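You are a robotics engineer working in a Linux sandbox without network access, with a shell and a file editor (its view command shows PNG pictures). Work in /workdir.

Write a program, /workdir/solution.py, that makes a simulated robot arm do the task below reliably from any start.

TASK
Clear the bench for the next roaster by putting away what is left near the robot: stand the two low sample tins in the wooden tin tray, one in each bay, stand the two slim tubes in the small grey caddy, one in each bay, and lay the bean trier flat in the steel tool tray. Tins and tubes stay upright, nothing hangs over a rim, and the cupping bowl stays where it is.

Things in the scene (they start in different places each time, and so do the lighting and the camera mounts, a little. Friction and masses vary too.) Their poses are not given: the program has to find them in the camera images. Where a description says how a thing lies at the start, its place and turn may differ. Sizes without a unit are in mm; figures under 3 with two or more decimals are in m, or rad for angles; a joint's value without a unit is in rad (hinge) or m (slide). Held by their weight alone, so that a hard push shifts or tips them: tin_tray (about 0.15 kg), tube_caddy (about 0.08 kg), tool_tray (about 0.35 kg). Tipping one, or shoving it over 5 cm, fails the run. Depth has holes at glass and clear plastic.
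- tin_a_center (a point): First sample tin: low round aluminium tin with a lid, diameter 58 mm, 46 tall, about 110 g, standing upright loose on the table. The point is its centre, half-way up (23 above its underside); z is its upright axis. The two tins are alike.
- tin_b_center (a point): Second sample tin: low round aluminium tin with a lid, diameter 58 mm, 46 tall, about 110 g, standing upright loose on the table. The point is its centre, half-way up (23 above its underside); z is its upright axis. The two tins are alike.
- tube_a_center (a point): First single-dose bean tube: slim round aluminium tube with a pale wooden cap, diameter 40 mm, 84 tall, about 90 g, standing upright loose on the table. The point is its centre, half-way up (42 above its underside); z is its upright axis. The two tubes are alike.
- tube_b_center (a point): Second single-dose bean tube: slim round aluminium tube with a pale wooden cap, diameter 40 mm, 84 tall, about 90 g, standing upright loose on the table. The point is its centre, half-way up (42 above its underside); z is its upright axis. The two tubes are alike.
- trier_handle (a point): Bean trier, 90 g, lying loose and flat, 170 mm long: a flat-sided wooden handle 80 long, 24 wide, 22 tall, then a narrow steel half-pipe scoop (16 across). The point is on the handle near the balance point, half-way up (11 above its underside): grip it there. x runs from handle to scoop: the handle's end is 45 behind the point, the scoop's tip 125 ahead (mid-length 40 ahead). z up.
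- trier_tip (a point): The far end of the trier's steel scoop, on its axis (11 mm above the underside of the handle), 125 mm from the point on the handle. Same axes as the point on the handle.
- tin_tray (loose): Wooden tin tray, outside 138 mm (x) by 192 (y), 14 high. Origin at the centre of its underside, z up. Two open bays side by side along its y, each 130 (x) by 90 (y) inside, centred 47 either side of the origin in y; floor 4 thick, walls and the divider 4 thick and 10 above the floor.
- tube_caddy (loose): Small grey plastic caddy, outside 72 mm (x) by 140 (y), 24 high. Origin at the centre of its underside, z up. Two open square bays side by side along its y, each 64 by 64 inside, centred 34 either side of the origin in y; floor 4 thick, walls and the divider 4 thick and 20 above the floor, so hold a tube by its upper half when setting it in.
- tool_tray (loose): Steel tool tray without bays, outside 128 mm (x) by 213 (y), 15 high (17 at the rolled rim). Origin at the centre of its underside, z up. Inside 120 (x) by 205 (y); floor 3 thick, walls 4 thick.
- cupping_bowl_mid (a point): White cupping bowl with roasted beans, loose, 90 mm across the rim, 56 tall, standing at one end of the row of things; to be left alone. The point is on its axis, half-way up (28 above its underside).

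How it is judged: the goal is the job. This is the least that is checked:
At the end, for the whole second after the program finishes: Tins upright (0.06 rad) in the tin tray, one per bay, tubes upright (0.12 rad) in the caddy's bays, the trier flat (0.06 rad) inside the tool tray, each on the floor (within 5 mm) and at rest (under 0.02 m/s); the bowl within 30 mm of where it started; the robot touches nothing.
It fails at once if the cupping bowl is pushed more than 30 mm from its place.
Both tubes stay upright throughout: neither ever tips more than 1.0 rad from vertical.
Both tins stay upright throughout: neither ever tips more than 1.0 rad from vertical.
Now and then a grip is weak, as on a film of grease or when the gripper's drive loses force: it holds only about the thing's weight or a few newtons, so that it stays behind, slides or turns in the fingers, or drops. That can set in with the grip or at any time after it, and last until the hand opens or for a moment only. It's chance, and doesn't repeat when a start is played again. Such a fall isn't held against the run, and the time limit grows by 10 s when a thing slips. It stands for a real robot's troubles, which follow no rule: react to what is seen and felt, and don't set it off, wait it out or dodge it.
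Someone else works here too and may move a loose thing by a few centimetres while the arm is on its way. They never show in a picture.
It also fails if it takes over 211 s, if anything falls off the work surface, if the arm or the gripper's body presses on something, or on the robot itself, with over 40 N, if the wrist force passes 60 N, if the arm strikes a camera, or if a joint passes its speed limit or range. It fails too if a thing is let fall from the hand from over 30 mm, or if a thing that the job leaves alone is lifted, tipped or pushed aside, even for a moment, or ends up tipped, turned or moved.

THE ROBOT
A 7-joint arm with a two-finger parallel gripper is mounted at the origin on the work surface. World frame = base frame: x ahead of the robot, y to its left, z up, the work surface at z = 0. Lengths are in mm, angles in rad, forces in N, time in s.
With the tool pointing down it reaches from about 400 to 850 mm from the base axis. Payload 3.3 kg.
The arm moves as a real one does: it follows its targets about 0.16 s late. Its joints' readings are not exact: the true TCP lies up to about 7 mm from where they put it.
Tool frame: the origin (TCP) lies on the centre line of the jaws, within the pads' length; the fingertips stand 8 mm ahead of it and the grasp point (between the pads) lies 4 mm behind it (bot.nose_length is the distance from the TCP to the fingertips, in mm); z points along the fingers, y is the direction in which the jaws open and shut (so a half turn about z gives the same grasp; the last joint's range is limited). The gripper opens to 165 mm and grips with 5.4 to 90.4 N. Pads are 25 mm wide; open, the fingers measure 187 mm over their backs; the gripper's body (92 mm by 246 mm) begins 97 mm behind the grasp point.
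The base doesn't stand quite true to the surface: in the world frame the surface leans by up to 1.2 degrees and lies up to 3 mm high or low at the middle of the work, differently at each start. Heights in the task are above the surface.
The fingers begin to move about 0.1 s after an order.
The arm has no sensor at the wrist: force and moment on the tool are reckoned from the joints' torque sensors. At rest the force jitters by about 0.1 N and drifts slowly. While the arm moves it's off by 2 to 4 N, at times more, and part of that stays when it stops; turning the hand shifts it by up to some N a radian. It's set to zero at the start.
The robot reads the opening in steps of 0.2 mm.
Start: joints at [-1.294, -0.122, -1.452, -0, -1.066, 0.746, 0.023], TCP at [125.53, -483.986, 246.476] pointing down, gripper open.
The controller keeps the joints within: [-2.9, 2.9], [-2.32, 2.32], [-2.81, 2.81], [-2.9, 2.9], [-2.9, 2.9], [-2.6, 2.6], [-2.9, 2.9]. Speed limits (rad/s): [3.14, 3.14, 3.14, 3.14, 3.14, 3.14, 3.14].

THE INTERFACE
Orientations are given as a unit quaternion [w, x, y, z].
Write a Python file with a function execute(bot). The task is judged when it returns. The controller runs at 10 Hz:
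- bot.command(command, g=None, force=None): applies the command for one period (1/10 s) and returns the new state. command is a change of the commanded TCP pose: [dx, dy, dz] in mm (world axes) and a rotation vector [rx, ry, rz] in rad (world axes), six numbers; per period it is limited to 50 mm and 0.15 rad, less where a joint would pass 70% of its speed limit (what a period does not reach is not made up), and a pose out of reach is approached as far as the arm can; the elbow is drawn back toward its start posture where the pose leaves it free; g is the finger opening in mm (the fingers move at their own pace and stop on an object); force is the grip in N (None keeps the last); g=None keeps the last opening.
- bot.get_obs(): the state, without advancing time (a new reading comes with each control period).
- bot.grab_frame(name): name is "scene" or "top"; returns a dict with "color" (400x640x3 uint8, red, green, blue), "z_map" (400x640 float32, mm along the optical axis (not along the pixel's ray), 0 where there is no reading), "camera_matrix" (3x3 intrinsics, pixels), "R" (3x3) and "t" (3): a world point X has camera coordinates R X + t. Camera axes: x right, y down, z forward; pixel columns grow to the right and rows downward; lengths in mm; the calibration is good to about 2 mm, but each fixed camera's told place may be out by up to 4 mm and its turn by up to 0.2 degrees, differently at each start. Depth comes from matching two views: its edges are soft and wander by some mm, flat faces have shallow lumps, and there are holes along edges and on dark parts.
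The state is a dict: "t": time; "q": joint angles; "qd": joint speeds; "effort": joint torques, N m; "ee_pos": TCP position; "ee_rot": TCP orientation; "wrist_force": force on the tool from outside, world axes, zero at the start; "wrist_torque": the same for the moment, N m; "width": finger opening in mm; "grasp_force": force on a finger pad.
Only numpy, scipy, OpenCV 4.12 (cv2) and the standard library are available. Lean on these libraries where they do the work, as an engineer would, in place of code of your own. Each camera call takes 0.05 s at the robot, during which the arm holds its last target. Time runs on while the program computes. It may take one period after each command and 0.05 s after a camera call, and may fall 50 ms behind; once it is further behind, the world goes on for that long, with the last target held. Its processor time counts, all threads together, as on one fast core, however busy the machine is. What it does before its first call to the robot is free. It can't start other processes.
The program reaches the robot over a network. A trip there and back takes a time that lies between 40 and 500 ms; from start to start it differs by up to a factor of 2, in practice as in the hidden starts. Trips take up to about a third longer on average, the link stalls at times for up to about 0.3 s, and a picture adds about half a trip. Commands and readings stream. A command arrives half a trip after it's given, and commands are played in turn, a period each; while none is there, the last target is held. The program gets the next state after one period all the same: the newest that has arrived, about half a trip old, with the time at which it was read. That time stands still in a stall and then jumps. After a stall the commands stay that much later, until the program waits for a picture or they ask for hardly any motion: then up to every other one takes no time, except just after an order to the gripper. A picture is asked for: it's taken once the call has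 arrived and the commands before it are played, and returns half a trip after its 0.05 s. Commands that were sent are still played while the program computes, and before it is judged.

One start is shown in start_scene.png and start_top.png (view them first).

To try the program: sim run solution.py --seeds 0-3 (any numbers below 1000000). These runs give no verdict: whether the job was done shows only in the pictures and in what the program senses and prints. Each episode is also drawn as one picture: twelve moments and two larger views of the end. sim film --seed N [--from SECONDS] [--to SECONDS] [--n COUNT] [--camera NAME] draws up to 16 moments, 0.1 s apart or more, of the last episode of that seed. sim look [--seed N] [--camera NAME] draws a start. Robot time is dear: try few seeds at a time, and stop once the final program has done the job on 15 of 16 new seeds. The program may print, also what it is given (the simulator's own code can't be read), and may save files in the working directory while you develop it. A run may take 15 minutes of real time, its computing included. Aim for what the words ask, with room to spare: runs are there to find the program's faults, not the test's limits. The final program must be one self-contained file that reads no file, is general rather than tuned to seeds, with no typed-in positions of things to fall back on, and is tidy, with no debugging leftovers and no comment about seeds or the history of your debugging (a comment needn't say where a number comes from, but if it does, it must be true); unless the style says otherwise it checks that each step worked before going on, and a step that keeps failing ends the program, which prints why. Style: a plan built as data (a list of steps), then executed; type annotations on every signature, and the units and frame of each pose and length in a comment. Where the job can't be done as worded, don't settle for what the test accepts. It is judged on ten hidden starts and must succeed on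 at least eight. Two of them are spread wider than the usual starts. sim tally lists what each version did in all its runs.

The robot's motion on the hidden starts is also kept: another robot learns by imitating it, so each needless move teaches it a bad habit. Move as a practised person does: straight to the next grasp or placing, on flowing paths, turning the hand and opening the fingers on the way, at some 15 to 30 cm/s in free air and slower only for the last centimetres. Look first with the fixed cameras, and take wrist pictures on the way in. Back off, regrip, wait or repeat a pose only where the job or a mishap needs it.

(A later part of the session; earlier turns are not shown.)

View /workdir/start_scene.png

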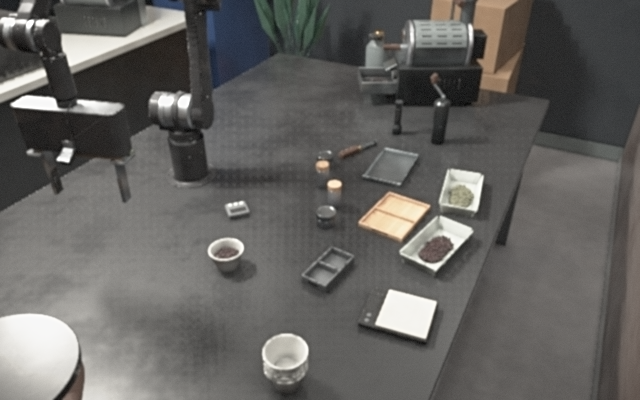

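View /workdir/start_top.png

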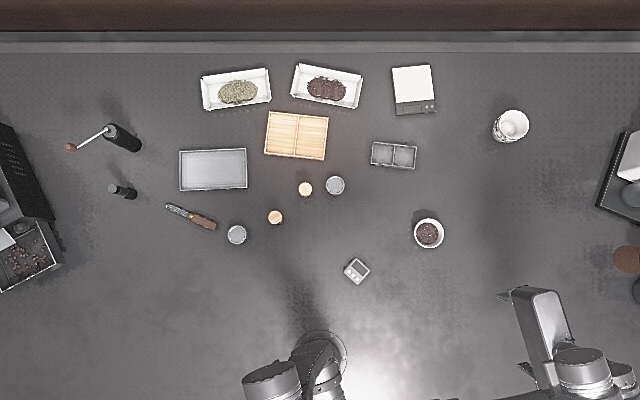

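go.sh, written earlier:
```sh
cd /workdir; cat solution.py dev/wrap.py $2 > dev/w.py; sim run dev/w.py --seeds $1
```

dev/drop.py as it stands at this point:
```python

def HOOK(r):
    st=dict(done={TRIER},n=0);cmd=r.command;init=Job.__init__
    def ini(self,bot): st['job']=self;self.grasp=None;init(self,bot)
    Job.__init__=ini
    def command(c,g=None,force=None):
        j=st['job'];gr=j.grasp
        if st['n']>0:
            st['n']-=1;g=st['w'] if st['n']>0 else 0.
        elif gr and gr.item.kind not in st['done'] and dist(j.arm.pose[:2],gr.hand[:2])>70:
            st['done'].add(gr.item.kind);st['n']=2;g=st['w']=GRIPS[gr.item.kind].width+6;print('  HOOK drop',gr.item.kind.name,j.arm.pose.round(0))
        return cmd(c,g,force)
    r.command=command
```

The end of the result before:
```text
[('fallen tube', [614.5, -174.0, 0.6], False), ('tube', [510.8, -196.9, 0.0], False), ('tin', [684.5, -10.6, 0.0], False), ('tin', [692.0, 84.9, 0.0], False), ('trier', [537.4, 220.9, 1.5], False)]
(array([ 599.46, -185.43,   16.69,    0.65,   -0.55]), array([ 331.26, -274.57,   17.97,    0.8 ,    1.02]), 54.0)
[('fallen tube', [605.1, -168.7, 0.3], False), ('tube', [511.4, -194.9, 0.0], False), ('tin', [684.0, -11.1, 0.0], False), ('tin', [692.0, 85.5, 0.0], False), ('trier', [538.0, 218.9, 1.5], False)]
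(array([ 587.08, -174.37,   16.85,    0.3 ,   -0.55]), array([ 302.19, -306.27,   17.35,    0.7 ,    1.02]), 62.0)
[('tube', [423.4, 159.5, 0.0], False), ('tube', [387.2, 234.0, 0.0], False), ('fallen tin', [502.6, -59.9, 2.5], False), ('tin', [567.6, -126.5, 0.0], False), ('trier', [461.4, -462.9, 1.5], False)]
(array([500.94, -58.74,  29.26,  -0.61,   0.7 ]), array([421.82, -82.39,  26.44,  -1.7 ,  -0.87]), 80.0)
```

```bash
cd /workdir/dev; sed -i "s/done={TRIER}/done={TRIER} if False else {TRIER}/" drop.py; sh go.sh 5 dev/drop.py; sed -n '/^# -* the job/,$p' ../solution.py
```

```text
seed 5: ran (95.55 s, 0.92 s of it while the program computed)
  peaks (forces smoothed over 0.04 s; joint_speed as a share of its limit): {'wrist_N': 9.77, 'joint_speed': 0.52}
  printed:
      [7.8] pick tin [406.6  140.5   27.36   0.34   0.  ] h=25.0 w=57.6
      HOOK drop tin [483. 125. 101.   0.   0.]
    Could not place the tin: the tin slipped out of the fingers.
      [11.1] step_aside [604. -85. 170.  -0.   0.]
      [16.9] pick tin [546.9   69.5   26.43  -0.78   0.  ] h=25.0 w=57.8
      [20.7] set_down early=-1.2 yaw=-0.79
      [24.8] learn e=[ 1.8  1.8  0.7  0.3 -0.   0.5] res=[-0.2  0.5]
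      [28.0] pick trier [327.55 354.26  18.93   0.19   0.  ] h=13.0 w=23.9
      [32.5] set_down early=-1.3 yaw=1.46
      [37.4] pick tin [507.22 116.38  27.16   1.44   0.  ] h=25.0 w=57.8
      [39.8] learn e=[0.8 2.4 0.7 0.7 0.1 0.6] res=[0.4 1.2]
      [42.2] set_down early=-1.3 yaw=1.20
      [45.7] learn e=[1.2 2.1 0.5 0.8 0.1 1.1] res=[0.1 0.3]
      [48.5] pick tube [ 440.24 -150.03   49.34    0.26    0.  ] h=52.0 w=39.6
      HOOK drop tube [ 518. -175.  161.    0.    0.]
    Could not place the tube: the tube slipped out of the fingers.
      [52.0] step_aside [ 517. -324.  170.    0.    0.]
      [58.7] close_on [ 597.05 -187.44   16.71    0.65   -0.55] w=40.0
      [66.3] set_down early=-0.1 yaw=0.80
      [69.9] step_aside [ 347. -387.  170.    1.    0.]
      [71.4] stand_up tube [ 330. -273.    0.]
      [75.3] pick tube [ 326.68 -274.41   46.9     0.82    0.  ] h=52.0 w=39.6
      [80.9] set_down early=-2.3 yaw=1.11
      [86.2] pick tube [ 508.27 -199.47   48.62    1.16    0.  ] h=52.0 w=39.6
      [90.8] set_down early=-1.2 yaw=1.22
      [93.3] step_aside [ 493. -359.  170.    1.    0.]
      [94.0] learn e=[ 1.2  3.3  0.1  0.3 -0.1  0.5] res=[-0.7  0.4]
      [94.0] learn e=[ 1.2  3.5  0.   0.1 -0.1  0.5] res=[-0.1  0.6]
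      [94.0] inspect [('tube', 9.9), ('tube', 10.5), ('tin', 15.5), ('tin', 13.0), ('trier', 13.7)]
    Done: every item was seen in its place.
    run 193896
seed 5 drawn, picture: /workdir/pics/film_34_5.png
1 run
# ---------------------------------------------------------------- the job

@dataclass(frozen=True)
class Grip:
    container: Kind
    width: float  # mm between the pads
    tips: float  # mm: the fingertips above the item's underside
    reach: float  # mm: how far the item extends from the grasp point


GRIPS = {TIN: Grip(TIN_TRAY, 58, 17, 29), TUBE: Grip(CADDY, 40, 44, 20), TRIER: Grip(TOOL_TRAY, 24, 5, 125)}
TRIER_MIDDLE = 40.0  # mm along the trier's x, from its grasp point to mid-length
FINGER = (12.5, 11.0)  # mm: half its width, and its thickness
BODY = (66.0, 123.0, 109.0)  # mm: its reach across and along the jaws, and how far behind the tips it begins
GRASP_POINT = 4.0  # mm behind the TCP
HEADROOM = 28.0  # mm over whatever the hand or its load passes
RELEASE_GAP = 8.0  # mm that each finger opens to let go
MAX_FAILURES = 4  # per step


@dataclass(frozen=True)
class Step:
    action: str  # "pick", "place", "stand up" or "inspect"
    item: Thing | None = None
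    container: Thing | None = None
    bay: float = 0.0  # mm along the container's y

    def __str__(self) -> str:
        return f"{self.action} the {self.item.kind.name if self.item else 'result'}"


@dataclass(frozen=True)
class Grasp:
    item: Thing
    hand: Array  # hand pose commanded at the grasp
    source: Array  # the item's pose at the grasp
    tcp_height: float  # mm: the TCP above the item's underside


@dataclass(frozen=True)
class Landing:
    """An item lands at the commanded hand xy + shift + h @ (the hand-eye terms), in mm, world."""
    shift: Array
    h: Array
    noise: Array  # mm^2: covariance of what that leaves out


class HandEye:
    """The offset (mm, world xy) from where the hand is sent to where the top camera would see it.

    The jaws centre an item along their own direction and leave it where it was across them, so where
    it ends up is a linear function of that offset. A Kalman filter learns it from each placing.
    """

    def __init__(self, middle: Array) -> None:
        self.middle = middle  # mm, world xy
        # Terms (mm): shifts along x, y, away from the base and around it; scale and turn at 400 mm.
        self.terms = np.zeros(6)
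        self.covariance = np.diag([4.3, 4.3, 2.5, 2.0, 1.0, 2.0]) ** 2

    def basis(self, xy: Array) -> Array:
        """The 2x6 matrix that gives the offset at world xy (mm) from the terms."""
        x, y = (xy - self.middle) / 400
        return np.c_[np.eye(2), turn(bearing(xy)), (x, y), (-y, x)]

    def offset(self, xy: Array) -> Array:
        return self.basis(xy) @ self.terms

    def spread(self, xy: Array, direction: Array) -> float:
        """Standard deviation (mm) of the hand's place relative to a thing at world xy, along a direction."""
        row = direction @ self.basis(xy)
        return float(np.sqrt(row @ self.covariance @ row + 2.2 ** 2))

    def landing(self, grasp: Grasp, xy: Array, yaw: float) -> Landing:
        """How the held item will land when it is let go near world xy (mm) at a yaw (rad)."""
        across = turn(yaw)[:, 0]
        carried = np.outer(across, turn(grasp.hand[3])[:, 0])
        noise = np.eye(2) * 1.2 ** 2 + (grasp.item.kind is TRIER) * np.outer(across, across) * 2.5 ** 2
        return Landing(carried @ (grasp.source[:2] - grasp.hand[:2]),
                       self.basis(xy) - carried @ self.basis(grasp.hand[:2]), noise)

    def scatter(self, landing: Landing) -> Array:
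        """Covariance (mm^2, world) of the landing place."""
        return landing.h @ self.covariance @ landing.h.T + landing.noise

    def gain(self, landing: Landing) -> Array:
        return self.covariance @ landing.h.T @ np.linalg.inv(self.scatter(landing))

    def doubt_after(self, landing: Landing, xy: Array) -> float:
        """Variance (mm^2) of the offset at world xy that will be left once a landing has been seen."""
        left = self.covariance - self.gain(landing) @ landing.h @ self.covariance
        return float(np.trace(self.basis(xy) @ left @ self.basis(xy).T))

    def learn(self, landing: Landing, measured: Array) -> None:
        """Take in how far (mm, world xy) an item landed from the commanded hand, unless that is wildly off."""
        surprise = measured - landing.shift - landing.h @ self.terms
        if surprise @ np.linalg.solve(self.scatter(landing), surprise) < 20:
            gain = self.gain(landing)
            self.terms = self.terms + gain @ surprise
            self.covariance = self.covariance - gain @ landing.h @ self.covariance


def room(obstacles: Array, xy: Array, yaw: float, tips: float, opening: float) -> float:
    """Least sideways gap (mm) between the obstacles and a hand at world xy with its tips at a height (mm)."""
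    local = abs((obstacles[:, :2] - xy) @ turn(yaw))
    gap = 60.0
    for half, above in (((FINGER[0], opening / 2 + FINGER[1]), tips - 5), (BODY[:2], tips + BODY[2] - 20)):
        beyond = local[obstacles[:, 2] > above] - half
        gaps = np.hypot(*np.maximum(beyond, 0).T) + np.minimum(beyond.max(axis=1), 0)
        gap = min(gap, gaps.min(initial=gap))
    return gap


def pointing(yaw: float, pitch: float) -> Array:
    """Unit vector (world) along the fingers of a hand at a yaw and pitch (rad)."""
    return np.r_[np.sin(pitch) * turn(yaw)[:, 0], -np.cos(pitch)]


def pitched_room(obstacles: Array, tips: Array, yaw: float, pitch: float, opening: float) -> float:
    """Least gap (mm) between the obstacles and a pitched hand with its tips at (world x, y, height), in mm."""
    points = np.vstack([obstacles, obstacles * (1, 1, 0.5)]) - tips
    across, along = abs(points @ pointing(yaw, pitch + np.pi / 2)), abs(points[:, :2] @ turn(yaw)[:, 1])
    behind = -points @ pointing(yaw, pitch)
    return min(np.max([across - half[0], along - half[1], start - behind], axis=0).min(initial=60.0)
               for half, start in (((FINGER[0], opening / 2 + FINGER[1]), 0.0), (BODY[:2], BODY[2] - 10)))


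def nearby(obstacles: Array, xy: Array) -> Array:
    """The obstacle points that a hand at world xy (mm) could touch."""
    return obstacles[np.hypot(*(obstacles[:, :2] - xy).T) < 190]


class Job:
    def __init__(self, bot: Any) -> None:
        self.arm = Arm(bot)
        self.nose = float(bot.nose_length)  # mm from the TCP to the fingertips
        self.home = self.arm.pose.copy()
        top, side = self.arm.picture("top"), self.arm.picture("scene")
        self.bench = Bench(top, self.home[:3])
        self.bench.memorise(side, self.bench.things)
        slope = self.bench.surface.slope
        self.arm.lean = Rotation.from_rotvec([slope[1], -slope[0], 0])
        self.hand_eye = HandEye(self.bench.surface.middle)
        self.grasp: Grasp | None = None
        # Items put down but not yet seen, each with the commanded hand xy (mm, in its holder's frame).
        self.landings: dict[Thing, tuple[Landing, Array]] = {}

    # ---- planning

    def make_plan(self) -> list[Step]:
        """Steps for what is still to be put away, in the order with the least travel; a fallen item comes first."""
        bench = self.bench
        fallen = [Step("stand up", thing) for thing in bench.things if thing.kind in UPRIGHT]
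        if fallen:
            return fallen[:1]
        items = [thing for thing in bench.things if thing.kind in GRIPS and thing.holder is None]
        choices = []
        for kind, grip in GRIPS.items():
            container = bench.of(grip.container)[0]
            taken = [thing.bay for thing in bench.things if thing.holder is container]
            mine = [item for item in items if item.kind is kind]
            free = [bay for bay in container.kind.bays if bay not in taken]
            choices.append([[Step("place", item, container, bay) for item, bay in zip(mine, bays)]
                            for bays in permutations(free)])
        tightness = {item: self.choose_grasp(item)[2] for item in items}
        hides = {(container, bay, item): bench.shaded(np.r_[item.pose[:2], 110], container.bay_centre(bay)[None])
                 for container in bench.things for bay in container.kind.bays for item in items}

        def cost(order: tuple[Step, ...]) -> float:
            total, here = 0.0, self.arm.pose[:2]
            calibrated = sum(thing.checked for thing in bench.things)
            unseen: list[Step] = []
            for step in order:
                still_hidden = [done for done in unseen if hides[done.container, done.bay, step.item]]
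                calibrated += len(unseen) - len(still_hidden)
                unseen = still_hidden + ([step] if step.item.kind is TIN else [])
                goal = step.container.bay_centre(step.bay)
                total += dist(here, step.item.pose[:2]) + dist(step.item.pose[:2], goal)
                here = goal
                # The tins have the most play, so they go first and calibrate the hand for the rest.
                if calibrated == 0:
                    total += 60 * tightness[step.item] + {TIN: 0, TRIER: 500, TUBE: 1500}[step.item.kind]
                elif calibrated == 1 and step.item.kind is TUBE:
                    total += 300
                if any(other.covers(step.container.bay_centre(step.bay), 25) for other in items
                       if other is not step.item and other in [s.item for s in order[order.index(step):]]):
                    total += 5000
            return total

        order = min((order for parts in product(*choices) for order in permutations(sum(parts, []))), key=cost)
        return [step for place in order for step in (Step("pick", place.item), place)] + [Step("inspect")]

    def yaw_choices(self, xy: Array, axis: float | None) -> Array:
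        """Yaws (rad) that the wrist can take at world xy: any, or those along an axis (rad)."""
        here = bearing(xy)
        if axis is None:
            turns = wrap(self.arm.pose[3] - bearing(self.arm.pose)) + np.arange(-12, 13) * 0.13
        else:
            turns = wrap(axis - here, np.pi) + np.array([-np.pi, 0, np.pi])
        return here + turns[abs(turns) <= WRIST_RANGE]

    def turning_cost(self, xy: Array, yaw: float) -> float:
        """Grows with the turn of the wrist that a yaw (rad) at world xy takes."""
        wrist = yaw - bearing(xy)
        return 0.5 * abs(wrist - (self.arm.pose[3] - bearing(self.arm.pose))) + 0.15 * abs(wrist)

    def choose_grasp(self, item: Thing) -> tuple[float, float, float]:
        """Yaw (rad) and opening (mm) that keep the fingers clear of the item and its neighbours, and their cost."""
        grip, xy = GRIPS[item.kind], item.pose[:2]
        obstacles = nearby(self.bench.obstacles(item), xy)
        options = []
        for yaw in self.yaw_choices(xy, item.pose[2] if item.kind.period else None):
            spread = self.hand_eye.spread(xy, turn(yaw)[:, 1])
            for gap in (6.0, 9.0, 12.0, 16.0, 21.0):
                opening = grip.width + 2 * gap
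                outside = room(obstacles, xy, yaw, item.lift + grip.tips, opening)
                risk = np.exp(-gap / spread) + np.exp(-outside / spread)
                options.append((yaw, opening, 30 * risk + 0.03 * gap + self.turning_cost(xy, yaw)))
        return min(options, key=lambda option: option[2])

    def choose_release(self, step: Step) -> tuple[Array, float]:
        """Where the held item should stand (its pose) and the hand's yaw (rad) for that."""
        grasp, container, hand_eye = self.grasp, step.container, self.hand_eye
        grip, centre = GRIPS[step.item.kind], container.bay_centre(step.bay)
        obstacles = nearby(self.bench.obstacles(step.item), centre)
        axes = turn(container.pose[2])
        slack = bay_half_size(container.kind) - grip.width / 2
        options = []
        for yaw in self.yaw_choices(centre, container.pose[2] + np.pi / 2 if step.item.kind.period else None):
            pose = np.r_[centre, grasp.source[2] + yaw - grasp.hand[3]]
            cost = self.turning_cost(centre, yaw)
            if step.item.kind is TRIER:
                pose[:2] -= TRIER_MIDDLE * turn(pose[2])[:, 0]
            else:
                landing = hand_eye.landing(grasp, centre, yaw)
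                miss = np.sqrt(np.diag(axes.T @ hand_eye.scatter(landing) @ axes))
                outside = room(obstacles, centre, yaw, container.kind.floor + grip.tips, grip.width + 2 * RELEASE_GAP)
                cost += (20 * np.exp(-slack / miss).sum()
                         + 30 * np.exp(-outside / hand_eye.spread(centre, turn(yaw)[:, 1]))
                         + 0.04 * hand_eye.doubt_after(landing, self.bench.of(CADDY)[0].pose[:2]))
            options.append((pose, yaw, cost))
        return min(options, key=lambda option: option[2])[:2]

    def choose_righting(self, item: Thing) -> tuple[Array, Array, float]:
        """Hand poses to take a fallen item and to stand it on a free spot, and the opening (mm) for it."""
        bench, upright = self.bench, UPRIGHT[item.kind]
< truncated lines 283-333 >
...te["width"]
        path = around_base(np.linspace(start[:2], xy, 30))
        cruise = self.clear_z(path, span)
        hover = self.clear_z(xy[None], span) if z is None else z
        if max(abs(pitch), abs(start[4])) > 0.1:
            # A pitched hand's body is low and off to one side.
            cruise = max(cruise, self.clear_z(path, 300.0) + 30)
            hover = max(hover, cruise)
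        legs = [Leg(np.r_[start[:2], max(start[2], cruise), start[3:]], RISE_SPEED),
                Leg(np.r_[xy, max(hover, cruise), yaw, pitch], TRAVEL_SPEED, opening)]
        return legs + [Leg(np.r_[xy, hover, yaw, pitch], DESCENT_SPEED)]

    def travel(self, legs: list[Leg]) -> None:
        """Move, watching that the held item stays in the hand."""
        arm = self.arm
        if not arm.move(legs, lambda: self.hand_empty() or self.grip_fails_at_lift()):
            if self.grip_fails_at_lift():
                self.regrip()
                finished = arm.move(legs, self.hand_empty)
            else:
                finished = False
            if not finished:
                arm.brake()
        self.check_held()

    def grip_fails_at_lift(self) -> bool:
        """Whether the grip has lost its force while the item is still at or just over where it stood."""
        return (self.grasp is not None and not self.hand_empty() and self.arm.state["grasp_force"] < 0.4 * GRIP_FORCE
                and dist(self.arm.pose[:3], self.grasp.hand[:3]) < 17)

    def regrip(self) -> None:
        """Let the item stand again and take a fresh hold."""
        grasp = self.grasp
        width = GRIPS[grasp.item.kind].width
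        print(f"The grip on the {grasp.item.kind.name} is weak; gripping again.")
        self.arm.move([Leg(grasp.hand, DESCENT_SPEED)])
        self.release(width)
        self.close_on(grasp.item, width + 2 * RELEASE_GAP)
        self.grasp = grasp

    def close_on(self, item: Thing, opening: float) -> None:
        """Close the fingers from an opening (mm), gently enough not to knock the item, and check the hold."""
        arm, width = self.arm, GRIPS[item.kind].width
        for order in np.arange(opening - 10, width - 5, -10):
            arm.step(arm.pose, order)
        arm.step(arm.pose, 0.0)
        arm.hold(lambda: arm.state["grasp_force"] > 0.5 * GRIP_FORCE or arm.state["width"] < width - 7, 1.5)
        if abs(arm.state["width"] - width) > 6:
            reason = f"the fingers closed to {arm.state['width']:.0f} mm at the {item.kind.name}"
            arm.hold(lambda: arm.state["width"] > opening - 3, 1.5, opening)
            item.edges = None
            raise Mishap(reason)

    def hand_empty(self) -> bool:
        """Whether an item that should be held has left the fingers."""
        return self.grasp is not None and self.arm.state["width"] < GRIPS[self.grasp.item.kind].width - 7

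    def check_held(self) -> None:
        if self.hand_empty():
            grasp, self.grasp = self.grasp, None
            if dist(self.arm.state["ee_pos"][:2], grasp.hand[:2]) > 45:
                grasp.item.pose[:2], grasp.item.lost = self.arm.state["ee_pos"][:2], True
            raise Mishap(f"the {grasp.item.kind.name} slipped out of the fingers")

    def lower(self, goal: Array, slow_from: float, touch: float, speed: float = LANDING_SPEED,
              opening: float | None = None) -> float | None:
        """Go straight down to a hand pose, at a low speed (mm/s) for the last slow_from mm.

        Returns the TCP z (mm, world) at which the upward force rose by touch (N), if it did on the way.
        """
        arm = self.arm
        calm = arm.state["wrist_force"][2]
        above = np.r_[goal[:2], arm.pose[2], goal[3:]]
        legs = [Leg(above, DESCENT_SPEED, opening)] if dist(above[:2], arm.pose[:2]) > 5 or abs(goal - arm.pose)[3] > 0.1 else []
        legs += [Leg(np.r_[goal[:2], min(goal[2] + slow_from, arm.pose[2]), goal[3:]], DESCENT_SPEED, opening),
                 Leg(goal, speed)]
        if arm.move(legs, lambda: arm.state["wrist_force"][2] - calm > touch or self.hand_empty()):
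            return None
        z = arm.state["ee_pos"][2]
        arm.give_way()
        self.check_held()
        return z

    def set_down(self, goal: Array, slow_from: float, speed: float = LANDING_SPEED) -> float:
        """Lower the held item until it is borne; returns how far (mm) above the goal hand pose that was."""
        arm = self.arm
        calm = arm.state["wrist_force"][2]

        def borne() -> bool:
            return arm.state["wrist_force"][2] - calm > 3.5

        z = self.lower(goal - (0, 0, 2.5, 0, 0), slow_from, 7.0, speed)
        if z is None:
            arm.hold(lambda: borne() or arm.state["ee_pos"][2] < arm.pose[2] + 0.8, 1.5)
            while not borne() and arm.pose[2] > goal[2] - 9 and not self.hand_empty():
                arm.step(arm.pose - (0, 0, 0.8, 0, 0))
            z = arm.state["ee_pos"][2]
            if z > arm.pose[2] + 4:
                arm.step(np.r_[arm.pose[:2], z - 2, arm.pose[3:]])
            self.check_held()
        return z - goal[2]

    def release(self, width: float) -> None:
        """Open the fingers a little way from an item's width (mm)."""
        arm = self.arm
        if not arm.hold(lambda: arm.state["width"] > width + 3, 2.5, width + 2 * RELEASE_GAP):
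            raise StepFailed("the fingers do not open")
        self.grasp = None

    # ---- looking

    def look_from_above(self) -> list[Thing]:
        """Update the bench from a top picture, check the items that were put away and learn from them."""
        bench = self.bench
        seen = bench.survey(self.arm.picture("top"), self.grasp.item if self.grasp else None)
        for item in bench.items():
            if item not in seen and not item.lost:
                continue
            landing, hand = self.landings.pop(item, (None, None))
            if landing and item.felt_floor and not item.lost:
                self.hand_eye.learn(landing, item.pose[:2] - placed(hand[None], item.holder.pose)[0, 0])
            if item.kind in UPRIGHT:
                continue
            container = bench.of(GRIPS[item.kind].container)[0]
            bay = max(container.kind.bays, key=lambda y: play(item, container, y))
            # An item that leans on a rim can seem to be inside, so one that was not set down needs more play.
            item.checked = not item.lost and play(item, container, bay) > (-3 if item.felt_floor else 7)
            item.holder, item.bay = (container if item.checked else None), bay
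        return seen

    def step_aside(self, points: Array) -> None:
        """Take the arm the shortest way out of the top camera's view of some world xy points (mm)."""
        arm, z = self.arm, 170.0
        spots = [radius * turn(angle)[:, 0] for angle in np.arange(-1.4, 1.41, 0.07) for radius in (430, 520, 610)]
        for xy in sorted(spots, key=lambda spot: dist(spot, arm.pose[:2])):
            if not self.bench.shaded(np.r_[xy, z], points) and self.clear_z(xy[None], arm.state["width"]) <= z + 40:
                break
        else:
            xy = self.home[:2]
        yaw = arm.pose[3] + bearing(xy) - bearing(arm.pose)
        self.travel(self.route(xy, yaw, z=max(z, self.clear_z(xy[None], arm.state["width"]))))

    def resurvey(self, points: Array) -> None:
        """Look afresh, with both cameras, at the bench around some world xy points (mm)."""
        self.step_aside(np.vstack([xy + ring(70, 8) for xy in points]))
        seen = self.look_from_above()
        self.bench.memorise(self.arm.picture("scene"), [thing for thing in seen if thing.edges is None])

    def hover(self, target: Thing, aim: Callable[[], tuple[Array, float, float | None]]) -> None:
        """Go over a thing and make sure that it is still where it was; aim gives xy (mm), yaw and opening."""
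        bench, arm = self.bench, self.arm
        for surveyed in (False, True):
            self.travel(self.route(*aim()))
            if any(not bench.shaded(arm.pose[:3], item.pose[None, :2]) for item in self.landings):
                self.look_from_above()
            side = arm.picture("scene")
            arm.sync()
            self.check_held()
            held = self.grasp.item if self.grasp else None
            for thing in bench.things:
                if (thing is not target and thing is not held and thing.holder is None and not thing.lost
                        and cdist(thing.outline(), arm.pose[None, :2]).min() < 120):
                    bench.track(side, thing)
            sure = bench.track(side, target) or surveyed
            if not sure:
                print(f"The {target.kind.name} can't be made out from the side; looking from above.")
                target.edges = None
                self.resurvey(target.pose[None, :2])
            if target.holder or any(item.lost or item.kind in UPRIGHT for item in bench.items()):
                raise Mishap("an item is not where it was")
            if sure:
                return

    # ---- the steps

    def pick(self, step: Step) -> None:
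        arm, item, grip = self.arm, step.item, GRIPS[step.item.kind]

        def aim() -> tuple[Array, float, float]:
            return (item.pose[:2] - self.hand_eye.offset(item.pose[:2]), *self.choose_grasp(item)[:2])

        self.hover(item, aim)
        xy, yaw, opening = aim()
        base = float(self.bench.surface.z(xy)) + item.lift  # mm, world: the item's underside
        goal = np.r_[xy, base + grip.tips + self.nose, yaw, 0]
        calm = arm.state["wrist_force"][2]
        z = self.lower(goal, 12.0, 9.0, opening=opening)
        if item.kind is TRIER and z is None:
            # The fingertips come close enough to the surface to touch it.
            arm.hold(lambda: arm.state["wrist_force"][2] - calm > 5 or arm.state["ee_pos"][2] < goal[2] + 1, 1.5)
            z = arm.state["ee_pos"][2] if arm.state["wrist_force"][2] - calm > 5 else None
        if z is not None:
            if z > goal[2] + 9:
                item.edges = None
                raise Mishap(f"a finger came down on something beside the {item.kind.name}")
            arm.step(np.r_[xy, z + 2.5, yaw, 0])
        self.close_on(item, opening)
        self.grasp = Grasp(item, arm.pose.copy(), item.pose.copy(), arm.pose[2] - base)

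    def place(self, step: Step) -> None:
        arm, item, container, grasp = self.arm, step.item, step.container, self.grasp
        grip = GRIPS[item.kind]

        def aim() -> tuple[Array, float, None]:
            pose, yaw = self.choose_release(step)
            landing = self.hand_eye.landing(grasp, pose[:2], yaw)
            return pose[:2] - landing.shift - landing.h @ self.hand_eye.terms, yaw, None

        self.hover(container, aim)
        pose, (xy, yaw, _) = self.choose_release(step)[0], aim()
        footprint = placed(item.kind.outline, pose)[0]
        if any(other.covers(footprint).any() for other in self.bench.items() if other is not item):
            raise Mishap(f"something is in the way in the {container.kind.name}")
        floor = container.kind.floor
        goal = np.r_[xy, self.bench.surface.z(xy) + floor + grasp.tcp_height, yaw, 0]
        early = self.set_down(goal, container.kind.height - floor + 2)
        if early > 13:
            self.put_back()
            raise Mishap(f"the {item.kind.name} met something {early:.0f} mm above the floor of its bay")
        self.release(grip.width)
        item.pose, item.lift, item.holder, item.bay = pose, floor, container, step.bay
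        item.felt_floor, item.checked, item.edges = early < 6, False, None
        self.landings[item] = (self.hand_eye.landing(grasp, xy, yaw), container.local(xy))

    def stand_up(self, step: Step) -> None:
        """Take a fallen item with the hand pitched toward its foot, turn it a quarter and stand it on the bench."""
        arm, item = self.arm, step.item
        upright = UPRIGHT[item.kind]
        take, stand, opening = self.choose_righting(item)
        self.travel(self.route(take[:2], take[3], opening, pitch=take[4]))
        item.kind, item.lost = upright, True
        if self.lower(take, 30.0, 9.0, CREEP_SPEED) is not None:
            arm.step(arm.pose + (0, 0, 3, 0, 0))
        self.close_on(item, opening)
        self.grasp = Grasp(item, arm.pose.copy(), item.pose.copy(), upright.height)
        self.travel(self.route(stand[:2], stand[3], pitch=stand[4]))
        self.set_down(stand, 25.0, CREEP_SPEED)
        self.release(GRIPS[upright].width)
        item.pose, item.lift = np.r_[stand[:2], 0], 0.0
        self.recover()
        if item.kind is not upright:
            raise Mishap("it fell over again")

    def put_back(self) -> None:
        """Stand the held item where it came from, to be gripped afresh."""
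        grasp = self.grasp
        self.travel(self.route(grasp.hand[:2], grasp.hand[3], pitch=grasp.hand[4]))
        self.set_down(grasp.hand, 35.0, CREEP_SPEED)
        self.release(GRIPS[grasp.item.kind].width)

    def inspect(self, step: Step) -> None:
        items = self.bench.items()
        self.step_aside(np.vstack([item.outline() for item in items if not item.checked] or [items[0].outline()]))
        self.look_from_above()
        for item in items:
            if not item.checked:
                raise Mishap(f"a {item.kind.name} is not seen in its place")

    def recover(self) -> None:
        """Get back to an empty hand and a known place for every item."""
        if self.grasp:
            self.put_back()
        for everywhere in (False, True):
            lost = [thing for thing in self.bench.things if thing.lost]
            if lost:
                self.resurvey(np.array([thing.pose[:2] for thing in (self.bench.things if everywhere else lost)]))
        for thing in self.bench.things:
            if thing.lost:
                raise StepFailed(f"a {thing.kind.name} is nowhere to be found")

    def run(self) -> None:
        actions = {"pick": self.pick, "place": self.place, "stand up": self.stand_up, "inspect": self.inspect}
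        failures: Counter[tuple[str, Thing | None]] = Counter()
        while not all(item.checked for item in self.bench.items()):
            for step in self.make_plan():
                key, name = (step.action, step.item), str(step)
                try:
                    actions[step.action](step)
                except Mishap as mishap:
                    print(f"Could not {name}: {mishap}.")
                    failures[key] += 1
                    if failures[key] >= MAX_FAILURES:
                        raise StepFailed(f"could not {name} in {MAX_FAILURES} tries: {mishap}") from mishap
                    self.recover()
                    break


def execute(bot: Any) -> None:
    for kind in (*SCENE, *UPRIGHT):
        templates(kind)
    try:
        Job(bot).run()
        print("Done: every item was seen in its place.")
    except StepFailed as failure:
        print(f"Stopped: {failure}.")
```

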